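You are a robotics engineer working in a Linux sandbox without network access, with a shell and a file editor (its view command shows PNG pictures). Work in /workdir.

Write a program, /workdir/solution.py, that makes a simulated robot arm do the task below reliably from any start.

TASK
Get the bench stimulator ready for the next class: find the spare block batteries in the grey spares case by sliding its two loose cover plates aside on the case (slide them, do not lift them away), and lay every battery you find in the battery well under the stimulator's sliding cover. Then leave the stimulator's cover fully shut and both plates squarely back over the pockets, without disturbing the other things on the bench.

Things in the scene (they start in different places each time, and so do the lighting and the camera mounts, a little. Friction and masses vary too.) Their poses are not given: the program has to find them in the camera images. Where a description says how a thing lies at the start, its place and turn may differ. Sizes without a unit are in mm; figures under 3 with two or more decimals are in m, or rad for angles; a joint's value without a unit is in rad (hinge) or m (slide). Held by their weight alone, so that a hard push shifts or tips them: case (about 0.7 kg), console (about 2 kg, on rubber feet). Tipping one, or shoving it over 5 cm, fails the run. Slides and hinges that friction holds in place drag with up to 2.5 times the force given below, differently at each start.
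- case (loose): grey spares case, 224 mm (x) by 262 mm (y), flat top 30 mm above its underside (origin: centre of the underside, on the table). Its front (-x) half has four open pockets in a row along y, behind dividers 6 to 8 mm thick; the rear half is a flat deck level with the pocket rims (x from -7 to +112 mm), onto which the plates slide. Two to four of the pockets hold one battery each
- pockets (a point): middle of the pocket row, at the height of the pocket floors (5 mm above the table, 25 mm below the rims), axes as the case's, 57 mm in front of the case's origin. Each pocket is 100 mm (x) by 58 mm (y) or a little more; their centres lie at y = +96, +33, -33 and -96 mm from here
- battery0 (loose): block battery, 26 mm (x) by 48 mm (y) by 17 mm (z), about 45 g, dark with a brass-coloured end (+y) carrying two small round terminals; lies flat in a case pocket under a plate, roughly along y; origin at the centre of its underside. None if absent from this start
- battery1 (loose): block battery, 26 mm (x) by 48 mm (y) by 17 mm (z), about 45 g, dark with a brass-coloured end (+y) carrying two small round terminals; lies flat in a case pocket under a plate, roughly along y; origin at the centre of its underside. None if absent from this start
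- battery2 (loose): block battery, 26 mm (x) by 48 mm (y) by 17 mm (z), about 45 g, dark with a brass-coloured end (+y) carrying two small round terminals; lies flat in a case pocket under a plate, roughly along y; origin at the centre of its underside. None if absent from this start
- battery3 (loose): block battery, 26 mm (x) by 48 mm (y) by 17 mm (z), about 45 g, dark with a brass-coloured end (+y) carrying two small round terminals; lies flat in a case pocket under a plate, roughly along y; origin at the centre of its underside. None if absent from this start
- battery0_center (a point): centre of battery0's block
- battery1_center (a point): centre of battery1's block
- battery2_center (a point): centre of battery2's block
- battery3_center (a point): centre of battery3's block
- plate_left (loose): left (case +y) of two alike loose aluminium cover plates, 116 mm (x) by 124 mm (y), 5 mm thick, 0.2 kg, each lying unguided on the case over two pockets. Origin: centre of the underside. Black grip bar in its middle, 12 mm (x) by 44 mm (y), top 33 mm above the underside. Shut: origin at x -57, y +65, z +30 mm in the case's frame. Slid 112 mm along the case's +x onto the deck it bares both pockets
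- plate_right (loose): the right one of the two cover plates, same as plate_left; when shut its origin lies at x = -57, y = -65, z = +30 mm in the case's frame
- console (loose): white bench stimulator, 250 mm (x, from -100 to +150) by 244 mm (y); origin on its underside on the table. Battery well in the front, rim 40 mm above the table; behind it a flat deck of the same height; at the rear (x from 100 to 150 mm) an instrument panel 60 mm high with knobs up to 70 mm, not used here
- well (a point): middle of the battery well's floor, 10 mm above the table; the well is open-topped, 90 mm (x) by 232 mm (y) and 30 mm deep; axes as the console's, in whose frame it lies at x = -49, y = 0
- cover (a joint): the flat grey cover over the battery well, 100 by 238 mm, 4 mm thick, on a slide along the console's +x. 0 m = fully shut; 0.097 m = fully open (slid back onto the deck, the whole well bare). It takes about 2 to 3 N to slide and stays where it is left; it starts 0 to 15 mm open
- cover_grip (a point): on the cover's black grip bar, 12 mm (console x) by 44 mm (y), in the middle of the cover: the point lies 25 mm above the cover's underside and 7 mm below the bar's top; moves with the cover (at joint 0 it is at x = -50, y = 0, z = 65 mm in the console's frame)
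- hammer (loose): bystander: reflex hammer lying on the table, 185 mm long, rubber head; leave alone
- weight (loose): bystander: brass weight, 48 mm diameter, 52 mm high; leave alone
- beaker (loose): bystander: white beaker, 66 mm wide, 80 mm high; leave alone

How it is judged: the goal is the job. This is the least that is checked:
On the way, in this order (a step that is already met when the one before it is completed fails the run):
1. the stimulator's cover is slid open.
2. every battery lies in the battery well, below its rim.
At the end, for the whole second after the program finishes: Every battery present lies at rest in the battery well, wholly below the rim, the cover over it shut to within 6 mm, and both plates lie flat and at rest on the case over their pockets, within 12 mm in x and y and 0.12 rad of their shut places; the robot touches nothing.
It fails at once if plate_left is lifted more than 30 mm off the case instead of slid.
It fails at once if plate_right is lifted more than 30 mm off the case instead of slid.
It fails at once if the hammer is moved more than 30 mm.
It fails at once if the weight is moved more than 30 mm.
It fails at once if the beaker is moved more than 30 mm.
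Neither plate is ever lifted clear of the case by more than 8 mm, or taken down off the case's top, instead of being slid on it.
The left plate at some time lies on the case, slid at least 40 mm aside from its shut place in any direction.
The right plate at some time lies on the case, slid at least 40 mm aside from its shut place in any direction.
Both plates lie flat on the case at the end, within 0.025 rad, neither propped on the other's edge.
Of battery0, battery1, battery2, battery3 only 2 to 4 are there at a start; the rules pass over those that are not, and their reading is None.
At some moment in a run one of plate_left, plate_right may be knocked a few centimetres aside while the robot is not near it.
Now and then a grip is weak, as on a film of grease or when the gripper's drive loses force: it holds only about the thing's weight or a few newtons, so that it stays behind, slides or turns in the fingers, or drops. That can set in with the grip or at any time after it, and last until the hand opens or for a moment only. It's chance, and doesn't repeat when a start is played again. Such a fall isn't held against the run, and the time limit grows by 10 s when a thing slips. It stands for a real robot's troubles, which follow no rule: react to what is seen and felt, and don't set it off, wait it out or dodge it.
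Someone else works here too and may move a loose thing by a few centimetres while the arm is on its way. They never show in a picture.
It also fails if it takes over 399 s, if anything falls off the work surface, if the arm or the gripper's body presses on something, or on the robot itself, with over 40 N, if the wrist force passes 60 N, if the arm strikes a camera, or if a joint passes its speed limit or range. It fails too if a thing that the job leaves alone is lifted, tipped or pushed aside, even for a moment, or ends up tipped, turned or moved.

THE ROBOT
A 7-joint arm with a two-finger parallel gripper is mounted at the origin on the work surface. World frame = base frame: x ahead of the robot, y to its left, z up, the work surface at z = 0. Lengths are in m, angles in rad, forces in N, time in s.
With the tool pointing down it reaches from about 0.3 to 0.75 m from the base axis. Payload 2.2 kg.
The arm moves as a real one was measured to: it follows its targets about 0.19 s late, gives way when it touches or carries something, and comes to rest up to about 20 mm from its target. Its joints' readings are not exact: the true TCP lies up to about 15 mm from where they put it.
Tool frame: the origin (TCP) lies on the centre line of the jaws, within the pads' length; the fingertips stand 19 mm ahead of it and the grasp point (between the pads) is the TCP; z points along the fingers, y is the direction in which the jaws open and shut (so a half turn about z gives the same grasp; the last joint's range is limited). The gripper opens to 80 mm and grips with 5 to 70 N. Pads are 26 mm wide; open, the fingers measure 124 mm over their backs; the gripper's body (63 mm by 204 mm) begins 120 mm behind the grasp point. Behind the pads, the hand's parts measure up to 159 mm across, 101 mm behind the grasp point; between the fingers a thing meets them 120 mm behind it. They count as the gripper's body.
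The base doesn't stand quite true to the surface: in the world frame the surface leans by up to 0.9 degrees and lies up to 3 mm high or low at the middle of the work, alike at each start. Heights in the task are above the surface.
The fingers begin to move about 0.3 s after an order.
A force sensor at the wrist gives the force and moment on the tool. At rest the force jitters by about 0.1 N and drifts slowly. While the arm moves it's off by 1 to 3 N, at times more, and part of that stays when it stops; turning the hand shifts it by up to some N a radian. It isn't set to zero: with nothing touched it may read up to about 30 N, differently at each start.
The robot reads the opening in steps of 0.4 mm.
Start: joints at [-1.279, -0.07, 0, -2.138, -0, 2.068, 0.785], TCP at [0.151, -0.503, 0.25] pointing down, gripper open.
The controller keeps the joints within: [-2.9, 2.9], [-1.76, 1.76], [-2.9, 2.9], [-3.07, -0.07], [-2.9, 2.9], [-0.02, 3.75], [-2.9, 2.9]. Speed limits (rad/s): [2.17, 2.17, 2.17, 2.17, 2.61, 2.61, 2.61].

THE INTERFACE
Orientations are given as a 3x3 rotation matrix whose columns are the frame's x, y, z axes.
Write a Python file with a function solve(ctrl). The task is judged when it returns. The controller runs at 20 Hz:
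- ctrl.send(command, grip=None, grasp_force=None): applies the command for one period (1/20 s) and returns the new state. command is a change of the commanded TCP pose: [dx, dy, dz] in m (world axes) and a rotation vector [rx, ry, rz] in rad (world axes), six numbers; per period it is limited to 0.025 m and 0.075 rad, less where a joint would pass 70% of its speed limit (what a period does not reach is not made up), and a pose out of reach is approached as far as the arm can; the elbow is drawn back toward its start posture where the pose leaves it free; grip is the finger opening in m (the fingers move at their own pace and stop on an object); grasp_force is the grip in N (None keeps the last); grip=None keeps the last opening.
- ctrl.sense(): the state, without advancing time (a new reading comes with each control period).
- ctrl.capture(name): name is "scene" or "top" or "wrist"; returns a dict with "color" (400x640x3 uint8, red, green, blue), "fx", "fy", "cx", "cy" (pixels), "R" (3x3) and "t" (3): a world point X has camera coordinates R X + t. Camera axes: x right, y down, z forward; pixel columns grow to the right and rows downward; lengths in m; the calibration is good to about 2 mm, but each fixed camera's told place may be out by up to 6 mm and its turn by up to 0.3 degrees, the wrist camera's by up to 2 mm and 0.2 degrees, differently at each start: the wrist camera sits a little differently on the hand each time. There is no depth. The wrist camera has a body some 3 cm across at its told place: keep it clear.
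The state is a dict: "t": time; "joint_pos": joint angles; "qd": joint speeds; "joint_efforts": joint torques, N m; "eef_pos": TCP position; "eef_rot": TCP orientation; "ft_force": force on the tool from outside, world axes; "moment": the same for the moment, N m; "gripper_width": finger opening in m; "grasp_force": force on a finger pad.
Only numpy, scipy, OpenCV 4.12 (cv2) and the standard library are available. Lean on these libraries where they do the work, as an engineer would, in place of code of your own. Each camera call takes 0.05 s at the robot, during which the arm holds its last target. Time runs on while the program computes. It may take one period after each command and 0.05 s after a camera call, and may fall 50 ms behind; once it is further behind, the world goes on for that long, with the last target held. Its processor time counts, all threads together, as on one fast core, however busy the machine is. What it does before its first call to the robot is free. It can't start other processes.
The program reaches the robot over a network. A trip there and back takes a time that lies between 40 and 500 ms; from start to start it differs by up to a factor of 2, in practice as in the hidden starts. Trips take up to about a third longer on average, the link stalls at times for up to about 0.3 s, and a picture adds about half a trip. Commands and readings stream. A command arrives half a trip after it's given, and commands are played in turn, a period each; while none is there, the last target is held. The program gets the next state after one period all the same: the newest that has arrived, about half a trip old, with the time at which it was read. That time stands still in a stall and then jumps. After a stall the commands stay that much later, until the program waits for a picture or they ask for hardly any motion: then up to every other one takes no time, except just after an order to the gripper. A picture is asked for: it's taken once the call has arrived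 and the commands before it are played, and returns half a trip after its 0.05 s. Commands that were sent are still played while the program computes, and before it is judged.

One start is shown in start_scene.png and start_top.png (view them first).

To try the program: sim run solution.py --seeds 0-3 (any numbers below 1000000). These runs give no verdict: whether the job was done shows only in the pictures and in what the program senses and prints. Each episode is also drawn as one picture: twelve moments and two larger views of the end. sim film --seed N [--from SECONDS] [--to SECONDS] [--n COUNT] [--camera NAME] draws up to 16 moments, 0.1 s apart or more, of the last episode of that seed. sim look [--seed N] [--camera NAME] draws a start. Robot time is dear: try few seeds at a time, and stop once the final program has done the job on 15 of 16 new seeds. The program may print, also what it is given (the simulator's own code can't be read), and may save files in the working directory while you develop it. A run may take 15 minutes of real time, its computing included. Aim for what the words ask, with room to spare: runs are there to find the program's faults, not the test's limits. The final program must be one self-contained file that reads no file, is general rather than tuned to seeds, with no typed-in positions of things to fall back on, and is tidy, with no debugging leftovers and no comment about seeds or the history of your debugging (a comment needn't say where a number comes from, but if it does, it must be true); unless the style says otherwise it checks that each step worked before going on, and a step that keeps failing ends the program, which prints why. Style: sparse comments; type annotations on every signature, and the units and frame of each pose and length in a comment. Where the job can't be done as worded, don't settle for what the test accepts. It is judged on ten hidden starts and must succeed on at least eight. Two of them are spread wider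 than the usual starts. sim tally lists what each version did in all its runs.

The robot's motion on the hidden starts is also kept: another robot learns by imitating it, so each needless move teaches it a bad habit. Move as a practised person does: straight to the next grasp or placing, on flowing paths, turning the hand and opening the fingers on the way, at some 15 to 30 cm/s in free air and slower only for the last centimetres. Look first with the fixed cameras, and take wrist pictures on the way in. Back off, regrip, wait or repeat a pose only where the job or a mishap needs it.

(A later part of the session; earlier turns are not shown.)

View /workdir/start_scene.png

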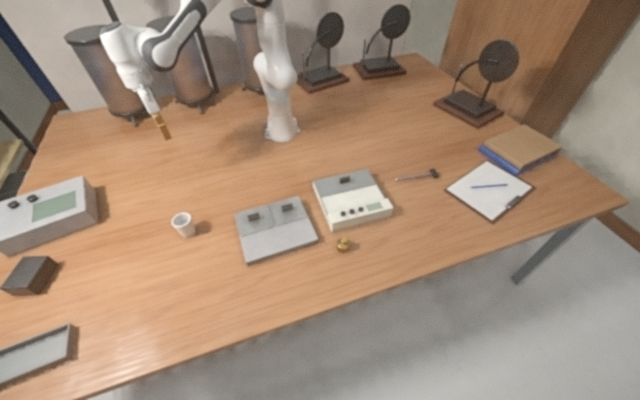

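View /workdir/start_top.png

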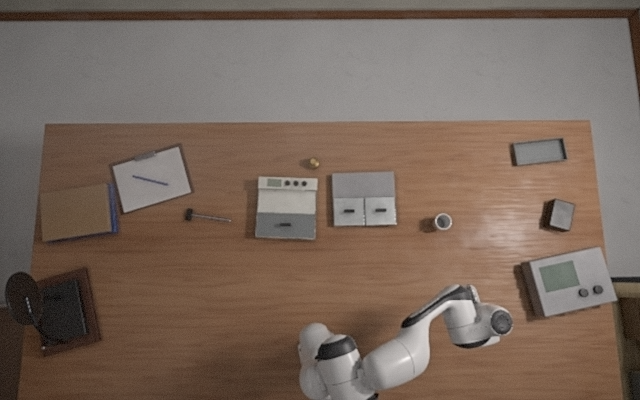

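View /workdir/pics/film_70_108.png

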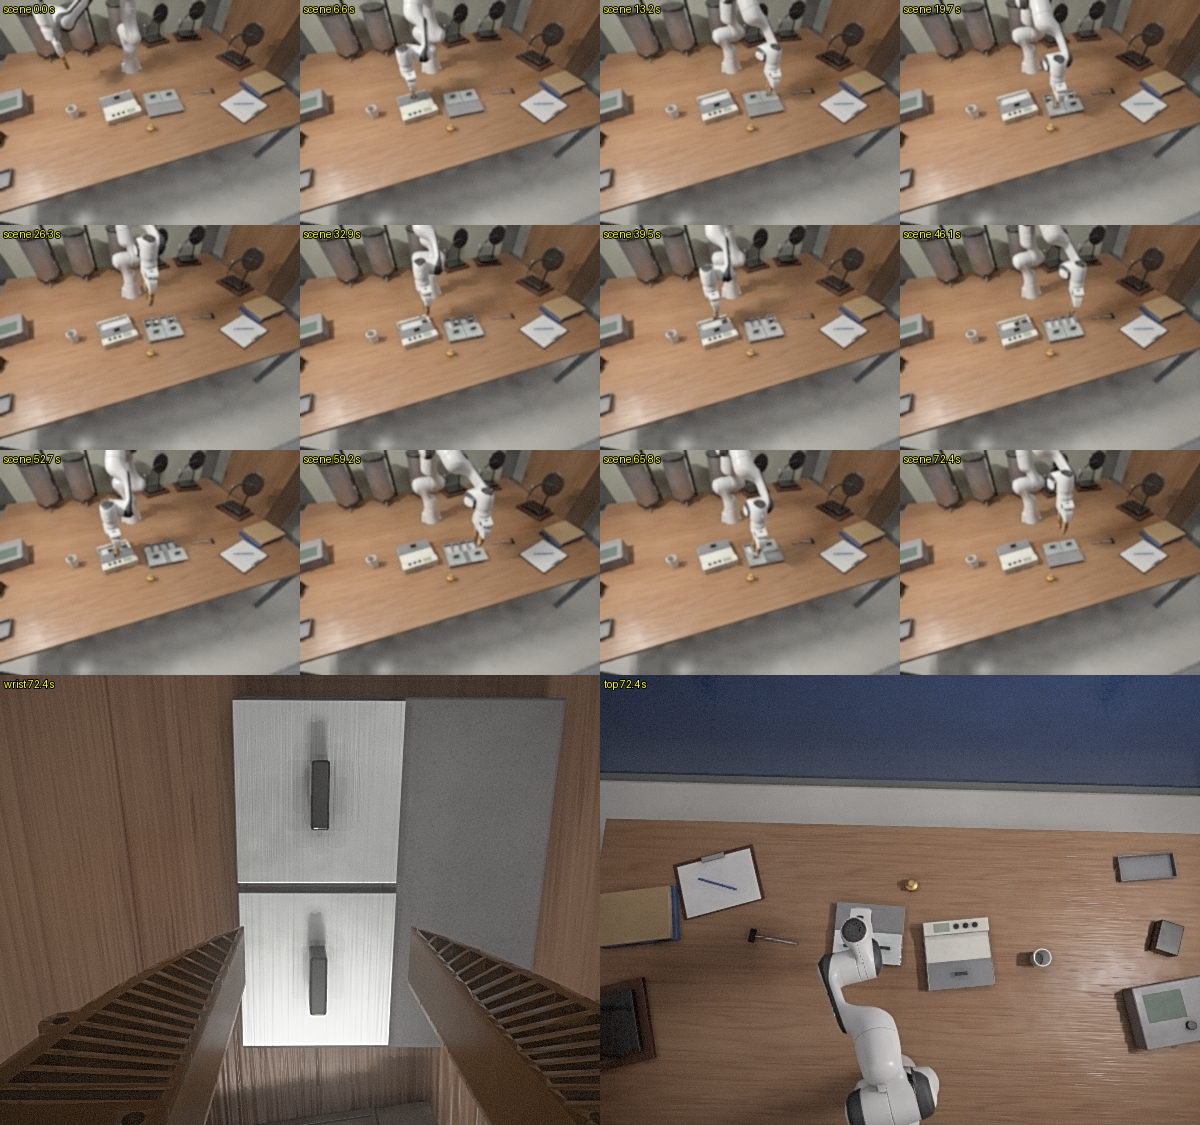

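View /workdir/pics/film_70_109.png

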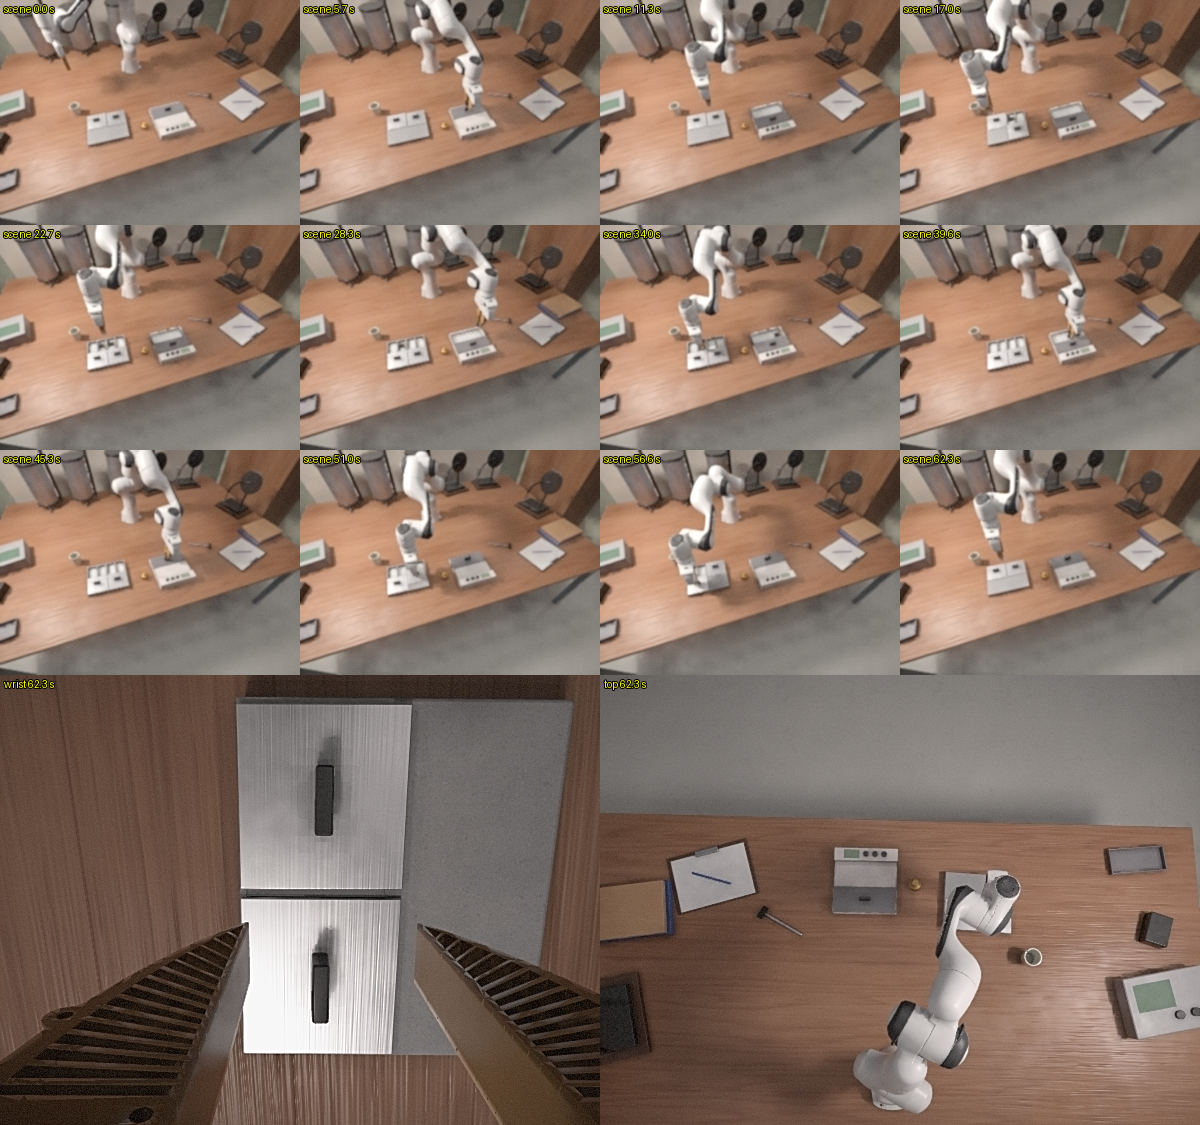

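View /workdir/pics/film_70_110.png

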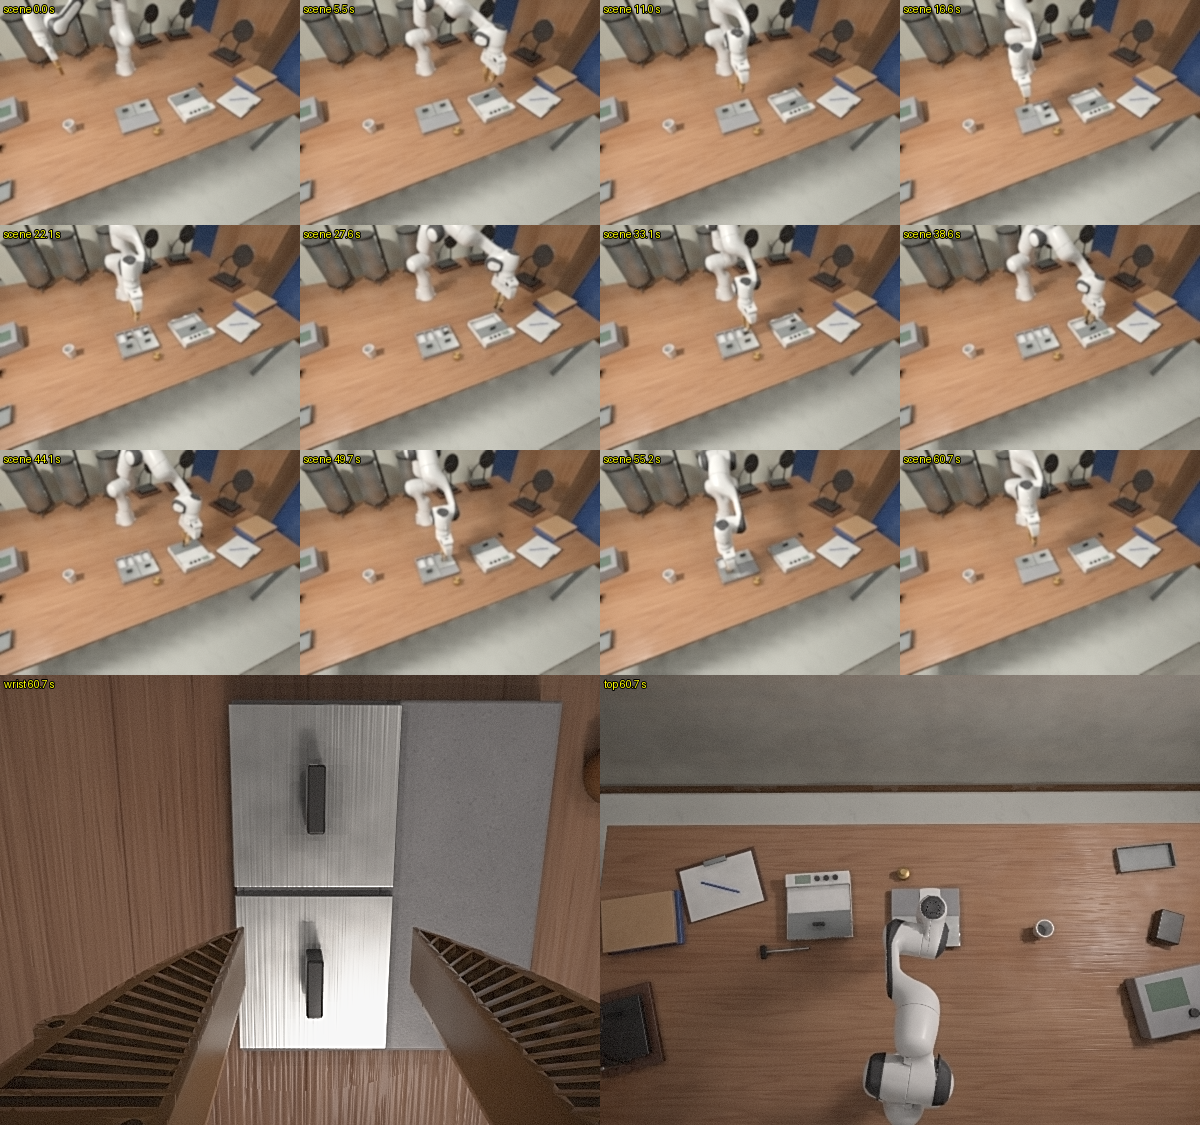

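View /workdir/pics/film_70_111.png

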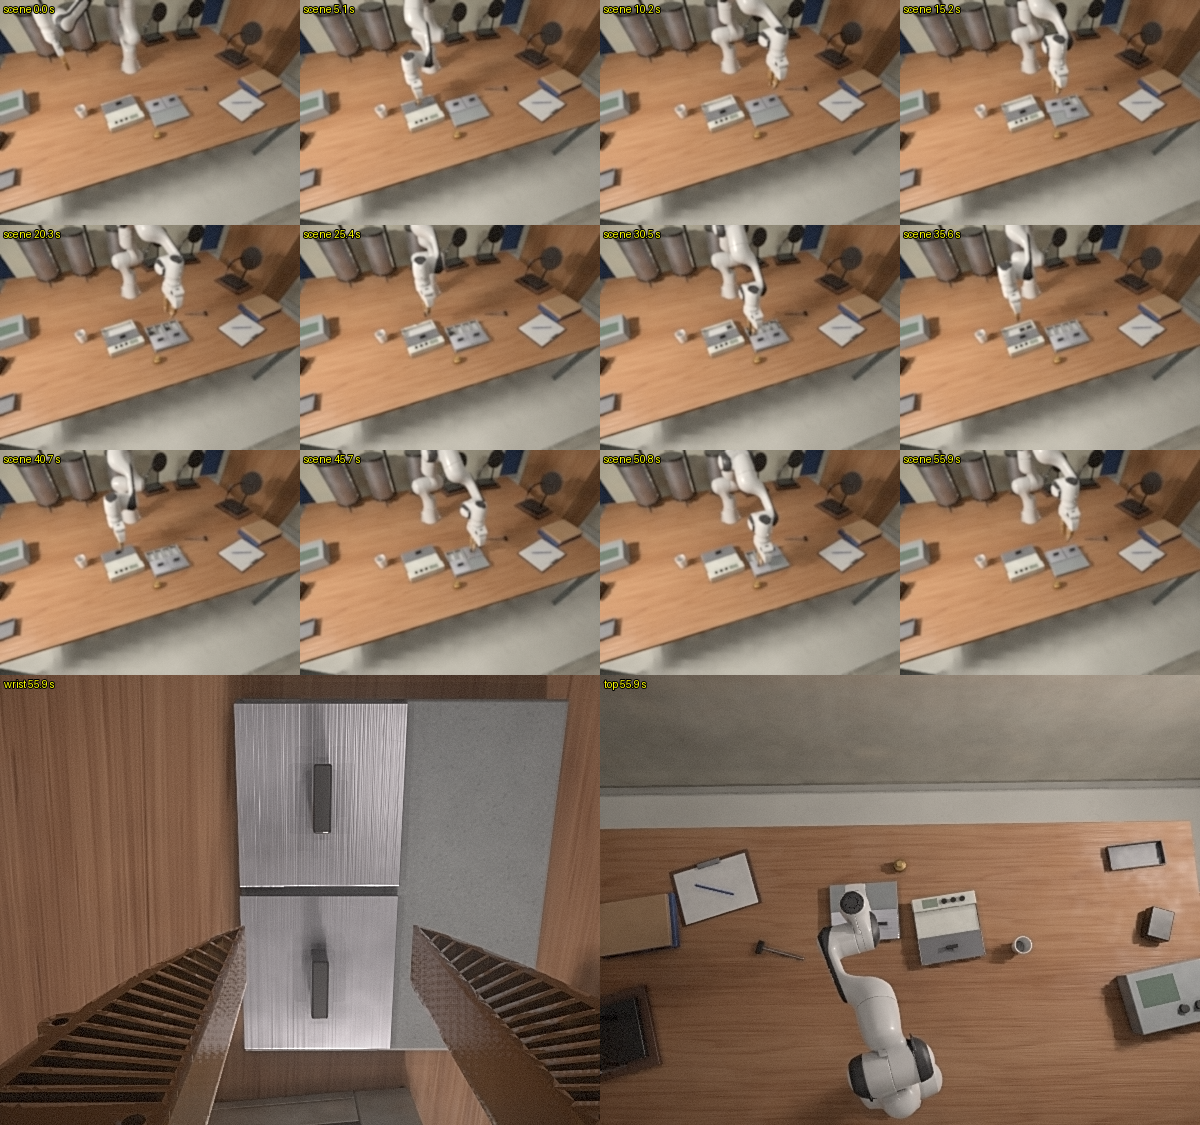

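```bash
cd /workdir && sim run solution.py --seeds 112-115 | tee -a dev/final.txt
```

```text
seed 112: ran (87.31 s, 0.55 s of it while the program computed)
  peaks (forces smoothed over 0.04 s; joint_speed as a share of its limit): {'wrist_N': 7.07, 'joint_speed': 0.44}; upsets: ['plate_left knocked at 53.1 s']
  printed:
    Done: the batteries are in the well, the cover and both plates are shut.
seed 113: ran (67.2 s, 0.15 s of it while the program computed)
  peaks (forces smoothed over 0.04 s; joint_speed as a share of its limit): {'wrist_N': 6.3, 'joint_speed': 0.38}
  printed:
    Done: the batteries are in the well, the cover and both plates are shut.
seed 114: ran (58.78 s, 0.29 s of it while the program computed)
  peaks (forces smoothed over 0.04 s; joint_speed as a share of its limit): {'wrist_N': 6.66, 'joint_speed': 0.6}; upsets: ['plate_left knocked at 8.6 s']
  printed:
    Done: the batteries are in the well, the cover and both plates are shut.
seed 115: ran (82.67 s, 0.42 s of it while the program computed)
  peaks (forces smoothed over 0.04 s; joint_speed as a share of its limit): {'wrist_N': 6.92, 'joint_speed': 0.45}; upsets: ['plate_left knocked at 33.1 s']
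  printed:
    Done: the batteries are in the well, the cover and both plates are shut.
seed 112 drawn, picture: /workdir/pics/film_74_112.png
seed 113 drawn, picture: /workdir/pics/film_74_113.png
seed 114 drawn, picture: /workdir/pics/film_74_114.png
seed 115 drawn, picture: /workdir/pics/film_74_115.png
4 run
```

View /workdir/pics/film_74_112.png

View /workdir/pics/film_74_113.png

View /workdir/pics/film_74_114.png

View /workdir/pics/film_74_115.png

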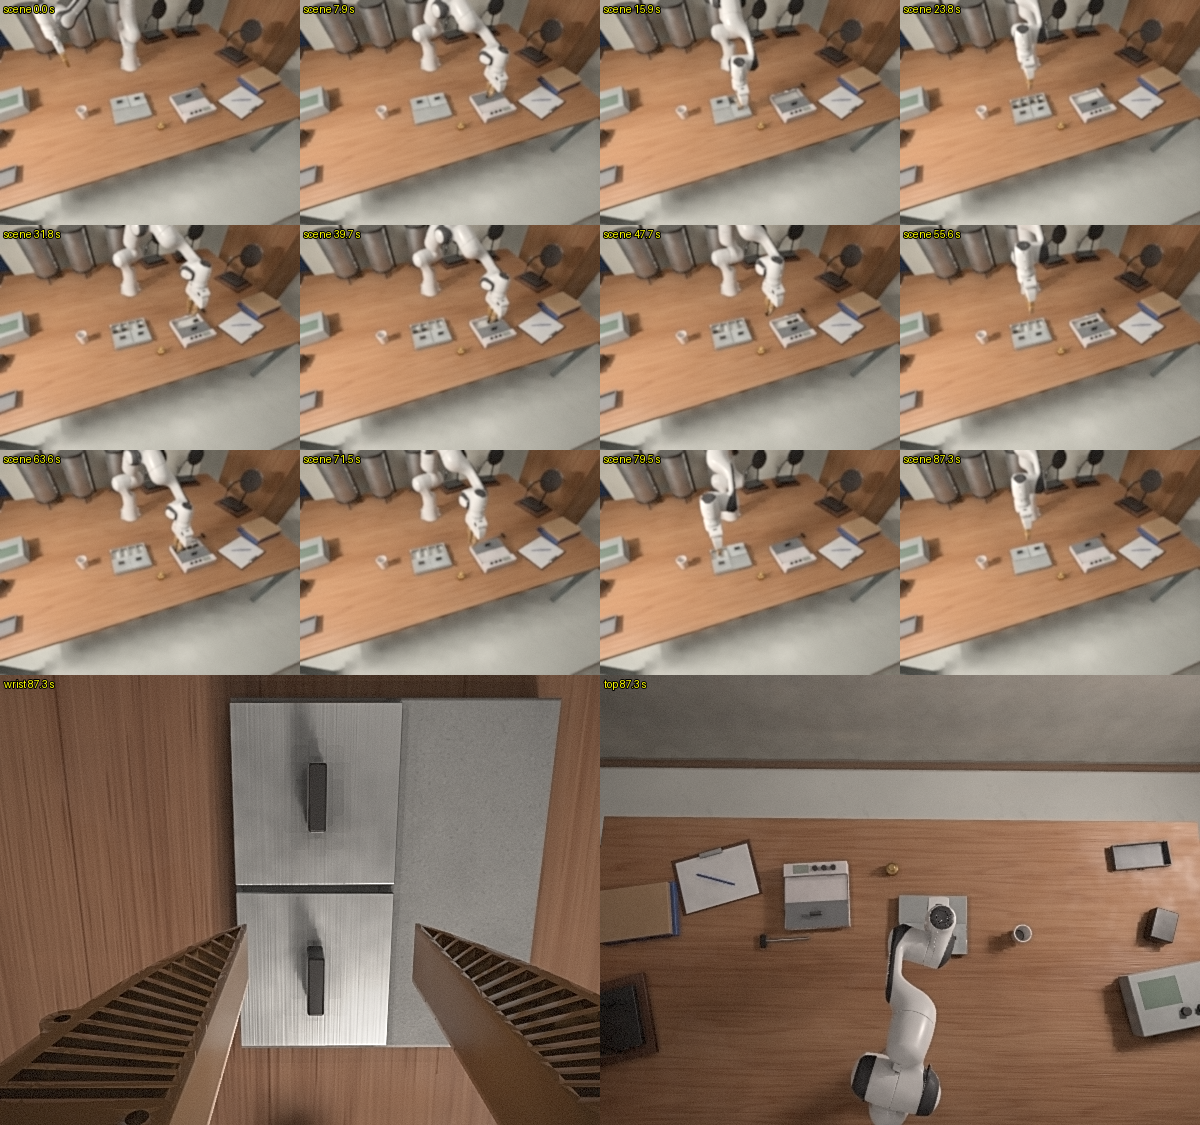

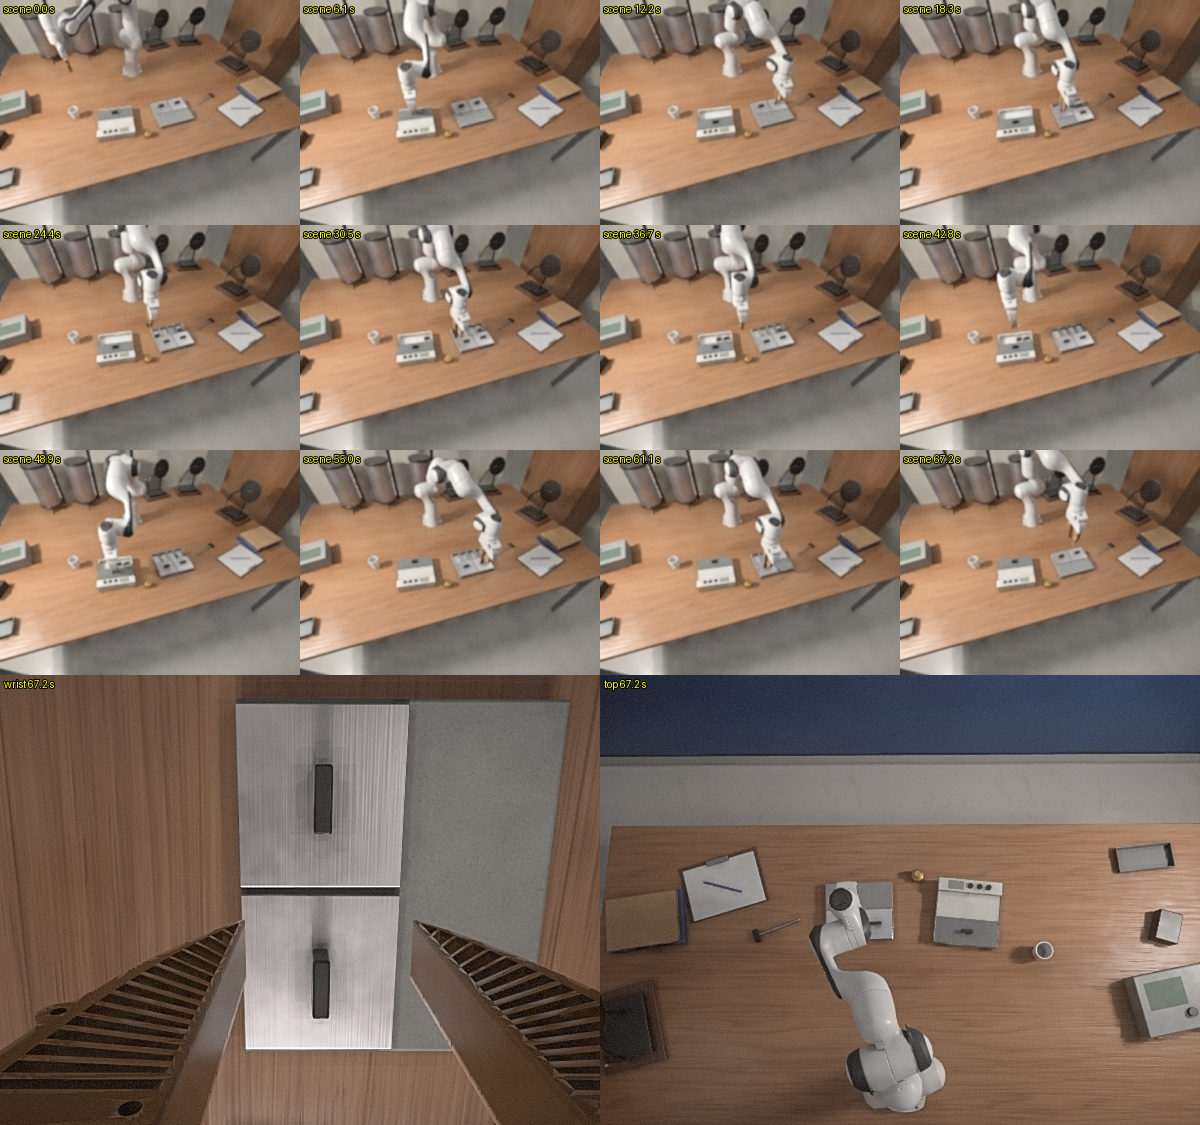

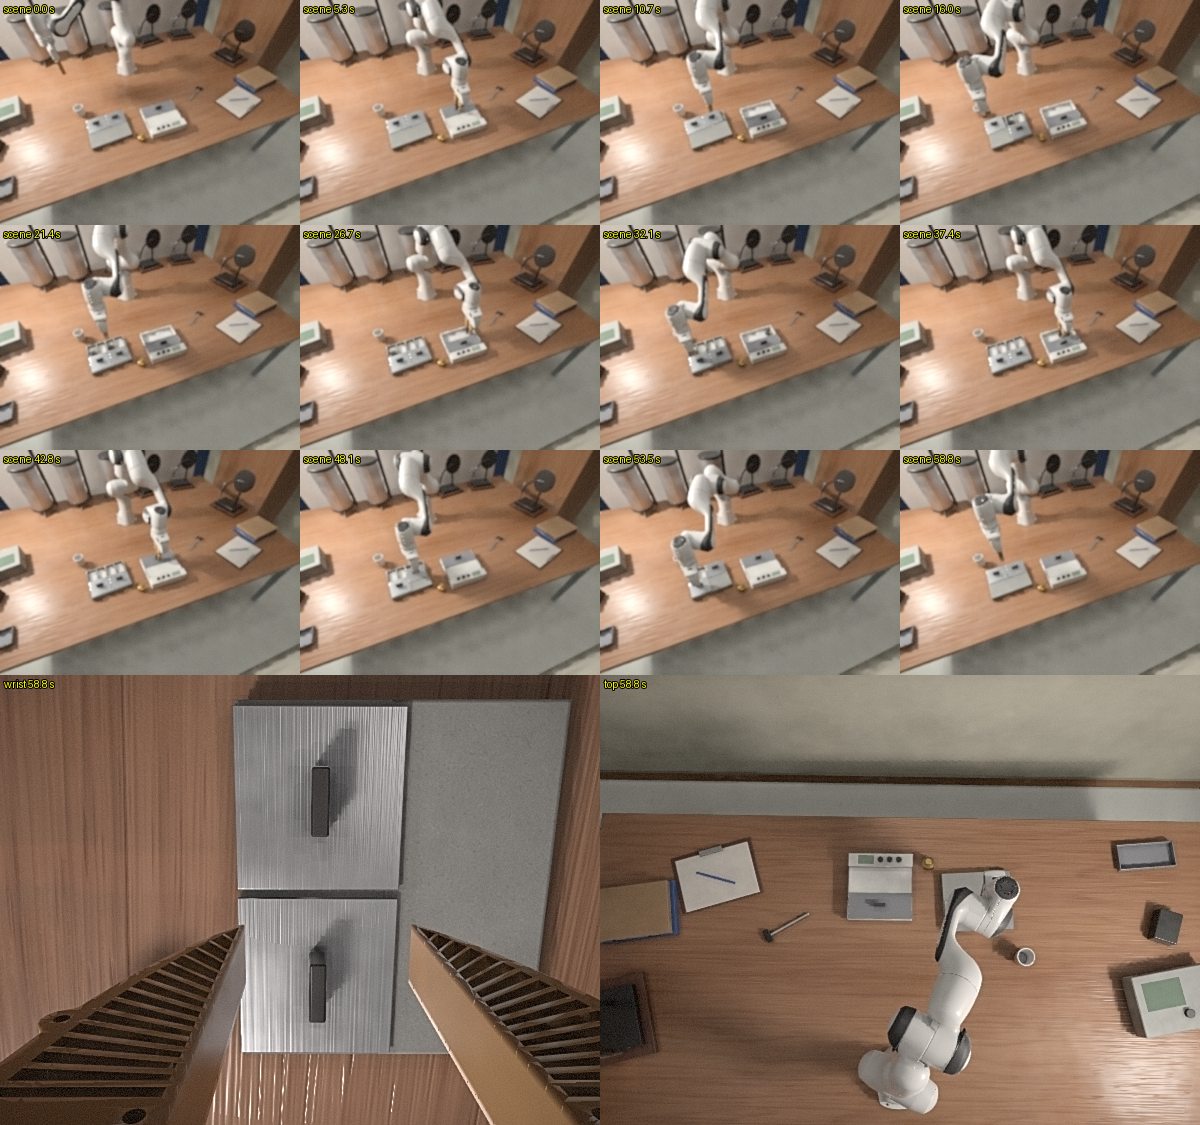

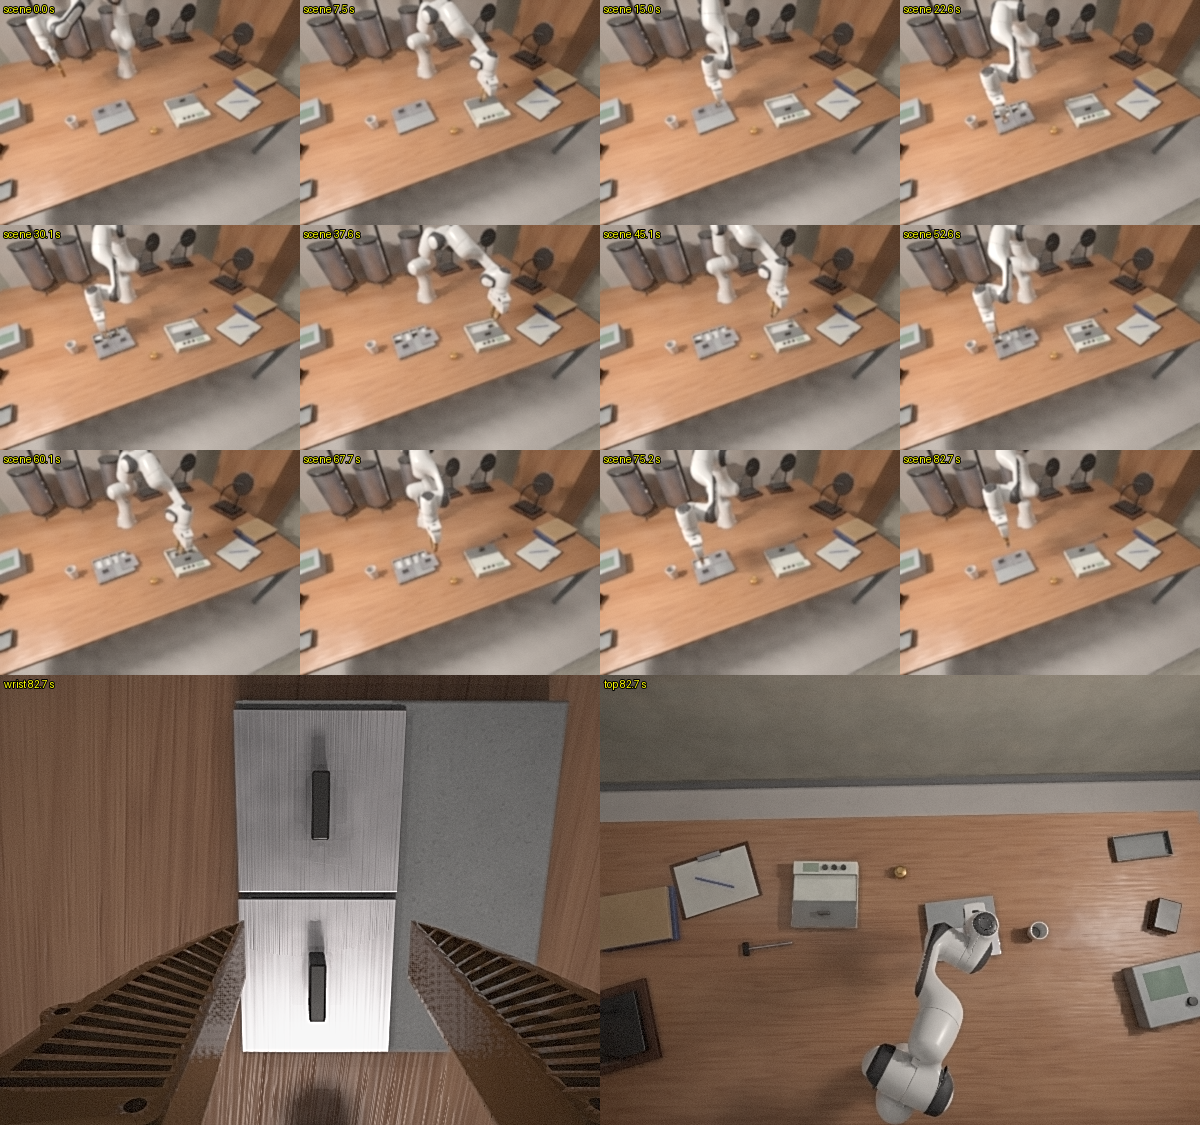

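```bash
cd /workdir && sim run solution.py --seeds 116-119 | tee -a dev/final.txt
```

```text
seed 116: ran (57.39 s, 0.23 s of it while the program computed)
  peaks (forces smoothed over 0.04 s; joint_speed as a share of its limit): {'wrist_N': 7.61, 'joint_speed': 0.35}
  printed:
    Done: the batteries are in the well, the cover and both plates are shut.
seed 117: ran (66.36 s, 0.32 s of it while the program computed)
  peaks (forces smoothed over 0.04 s; joint_speed as a share of its limit): {'wrist_N': 6.36, 'joint_speed': 0.37}; upsets: ['console was moved 29 mm at 2.5 s', 'plate_left knocked at 50.8 s']
  printed:
    Done: the batteries are in the well, the cover and both plates are shut.
seed 118: ran (76.24 s, 0.28 s of it while the program computed)
  peaks (forces smoothed over 0.04 s; joint_speed as a share of its limit): {'wrist_N': 6.7, 'joint_speed': 0.46}; upsets: ['console was moved 15 mm at 3.7 s', 'plate_left knocked at 22.8 s']
  printed:
    Done: the batteries are in the well, the cover and both plates are shut.
seed 119: ran (65.2 s, 0.39 s of it while the program computed)
  peaks (forces smoothed over 0.04 s; joint_speed as a share of its limit): {'wrist_N': 6.86, 'joint_speed': 0.49}; upsets: ['console was moved 27 mm at 3.0 s', 'plate_right knocked at 37.8 s']
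  printed:
    Done: the batteries are in the well, the cover and both plates are shut.
seed 116 drawn, picture: /workdir/pics/film_78_116.png
seed 117 drawn, picture: /workdir/pics/film_78_117.png
seed 118 drawn, picture: /workdir/pics/film_78_118.png
seed 119 drawn, picture: /workdir/pics/film_78_119.png
4 run
```

View /workdir/pics/film_78_116.png

View /workdir/pics/film_78_117.png

View /workdir/pics/film_78_118.png

View /workdir/pics/film_78_119.png

```bash
cd /workdir && sim tally | tail -40; md5sum solution.py; sim film --help 2>&1 | head -20
```

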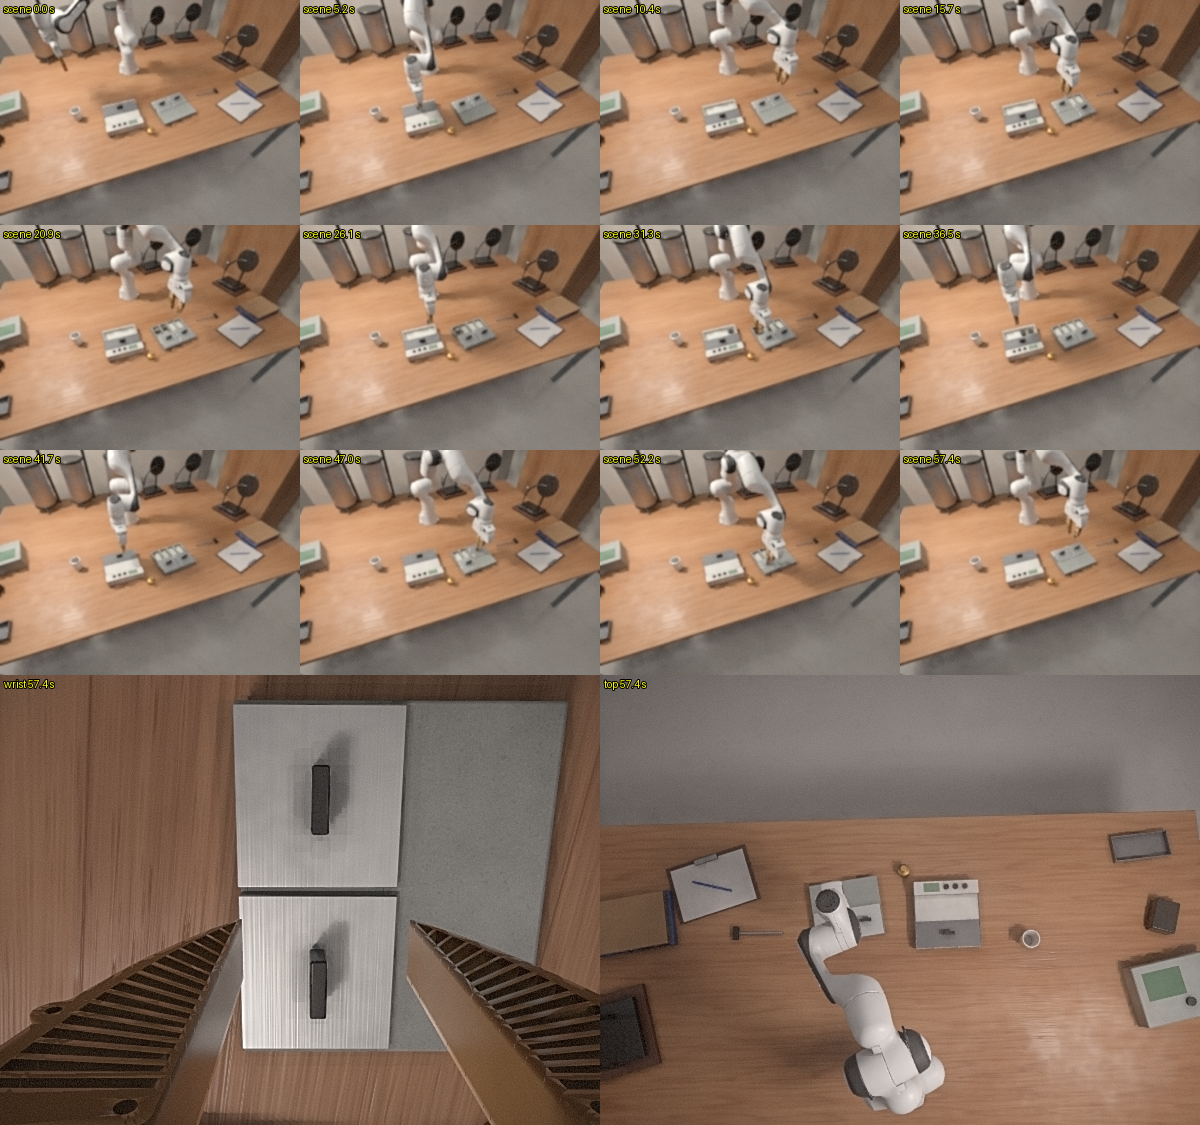

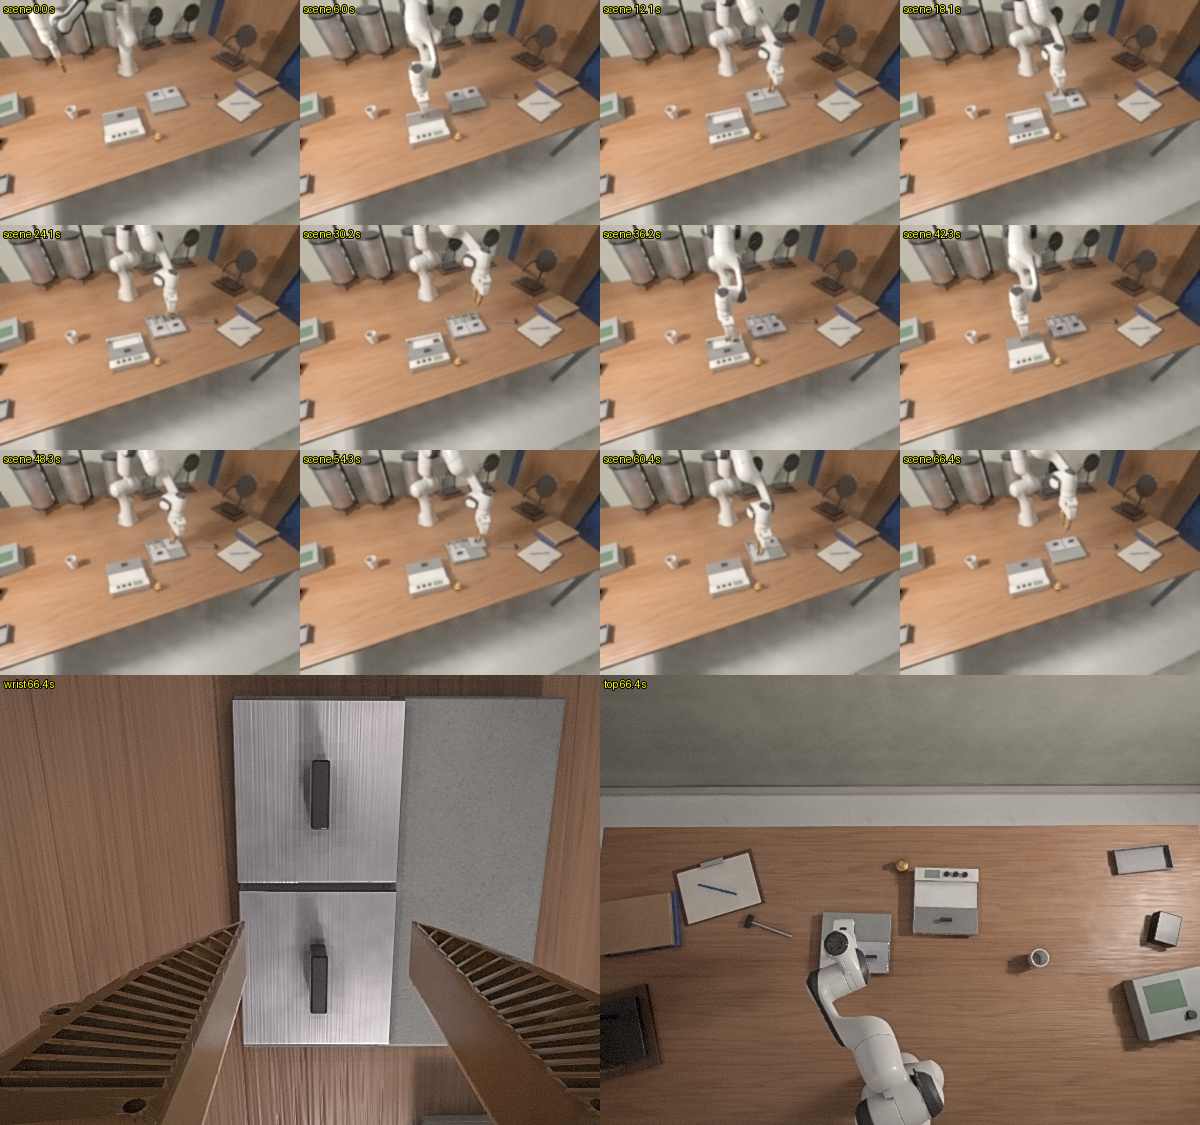

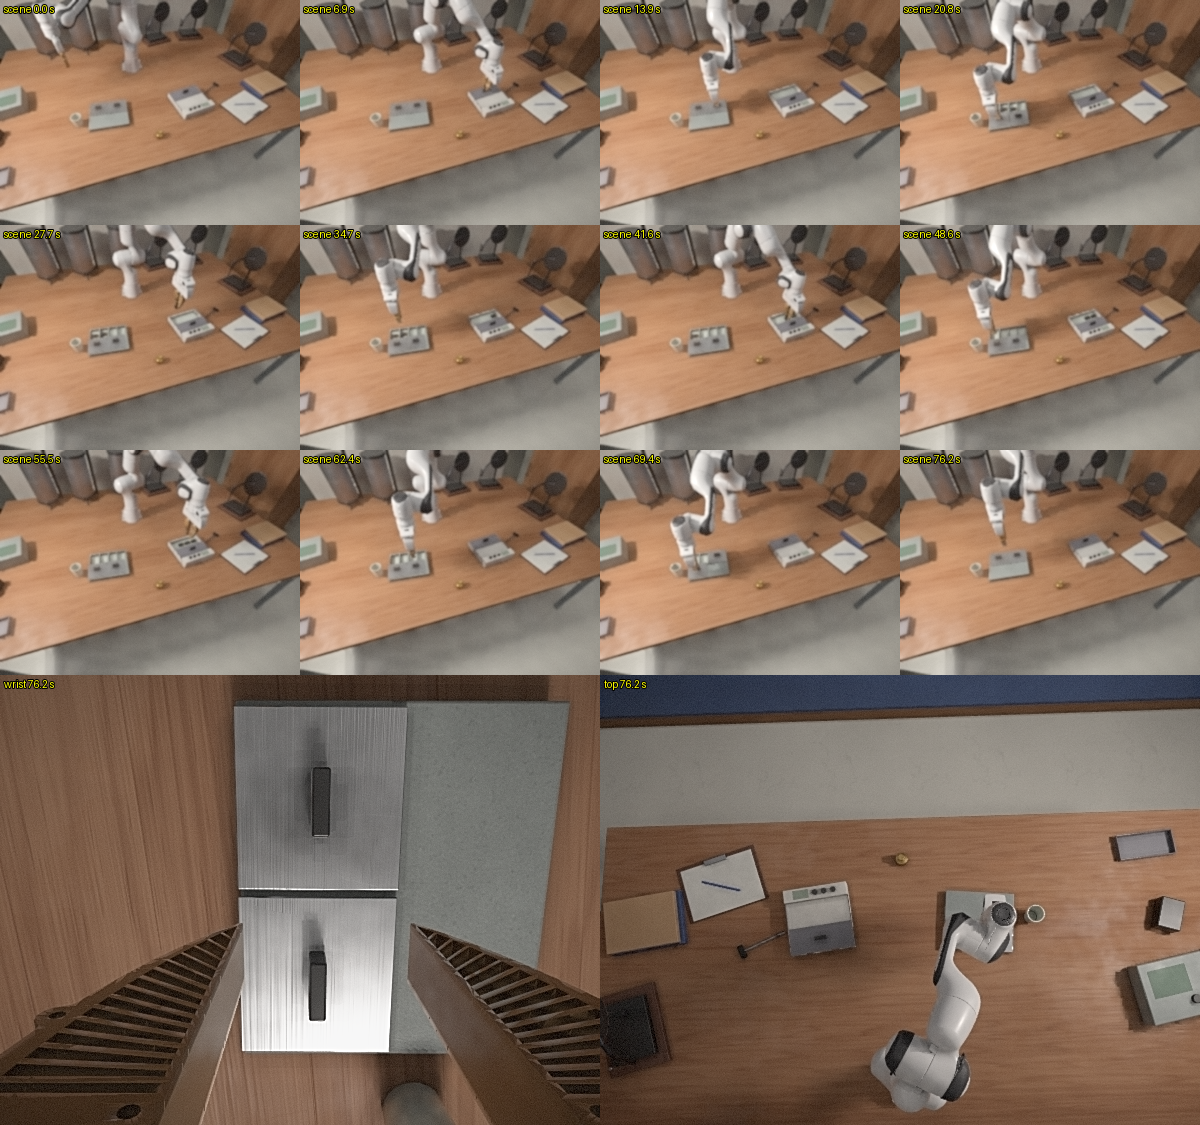

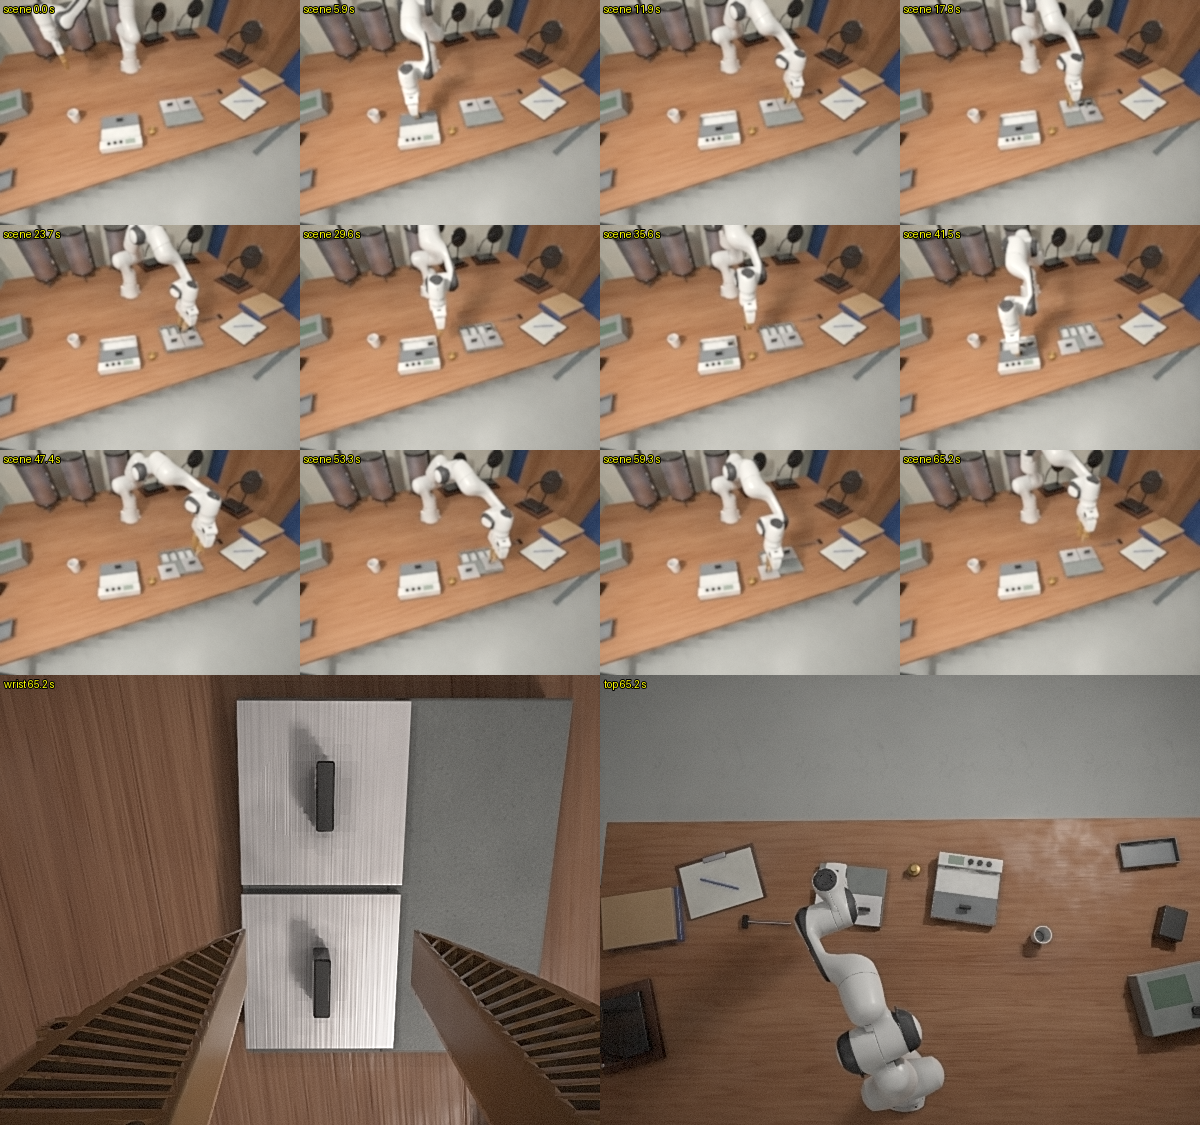

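```text
versions 1-8: 28 runs
version 9, dev/logged.py: 3 runs, on seeds 3,6-7; peak wrist force 9 N, highest fall 0 mm, largest shift of a thing to be left alone 0 mm
version 10, dev/logged.py: 4 runs, on seeds 6-9; peak wrist force 18 N, highest fall 0 mm, largest shift of a thing to be left alone 0 mm
version 11, dev/logged.py: 4 runs, on seeds 8,10-12; peak wrist force 9 N, highest fall 6 mm, largest shift of a thing to be left alone 0 mm
version 12, dev/injected.py: 2 runs, on seeds 13-14; peak wrist force 8 N, highest fall 101 mm, largest shift of a thing to be left alone 0 mm
version 13, dev/injected.py: 3 runs, on seeds 15-17; peak wrist force 21 N, highest fall 87 mm, largest shift of a thing to be left alone 0 mm
version 14, dev/logged.py: 2 runs, on seeds 12,15; peak wrist force 16 N, highest fall 6 mm, largest shift of a thing to be left alone 0 mm
version 15, dev/injected.py: 3 runs, on seeds 16-18; peak wrist force 28 N, highest fall 82 mm, largest shift of a thing to be left alone 0 mm
version 16, dev/injected.py: 3 runs, on seeds 19-21; peak wrist force 14 N, highest fall 93 mm, largest shift of a thing to be left alone 0 mm
version 17, dev/injected.py: 3 runs, on seeds 21-23; peak wrist force 16 N, highest fall 111 mm, largest shift of a thing to be left alone 0 mm
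version 18, solution.py: 4 runs, on seeds 100-103; peak wrist force 8 N, highest fall 0 mm, largest shift of a thing to be left alone 0 mm
version 19, dev/logged.py: 3 runs, on seeds 8,12,102; peak wrist force 9 N, highest fall 5 mm, largest shift of a thing to be left alone 0 mm
version 20, solution.py as it stands: 16 runs, on seeds 104-119; peak wrist force 8 N, highest fall 0 mm, largest shift of a thing to be left alone 0 mm
a455228985b6c3effed51286879476e3  solution.py
usage: sim film [-h] [--seed SEED] [--from START] [--to STOP] [--n N]
                [--camera CAMERA]

options:
  -h, --help       show this help message and exit
  --seed SEED
  --from START
  --to STOP
  --n N
  --camera CAMERA
```

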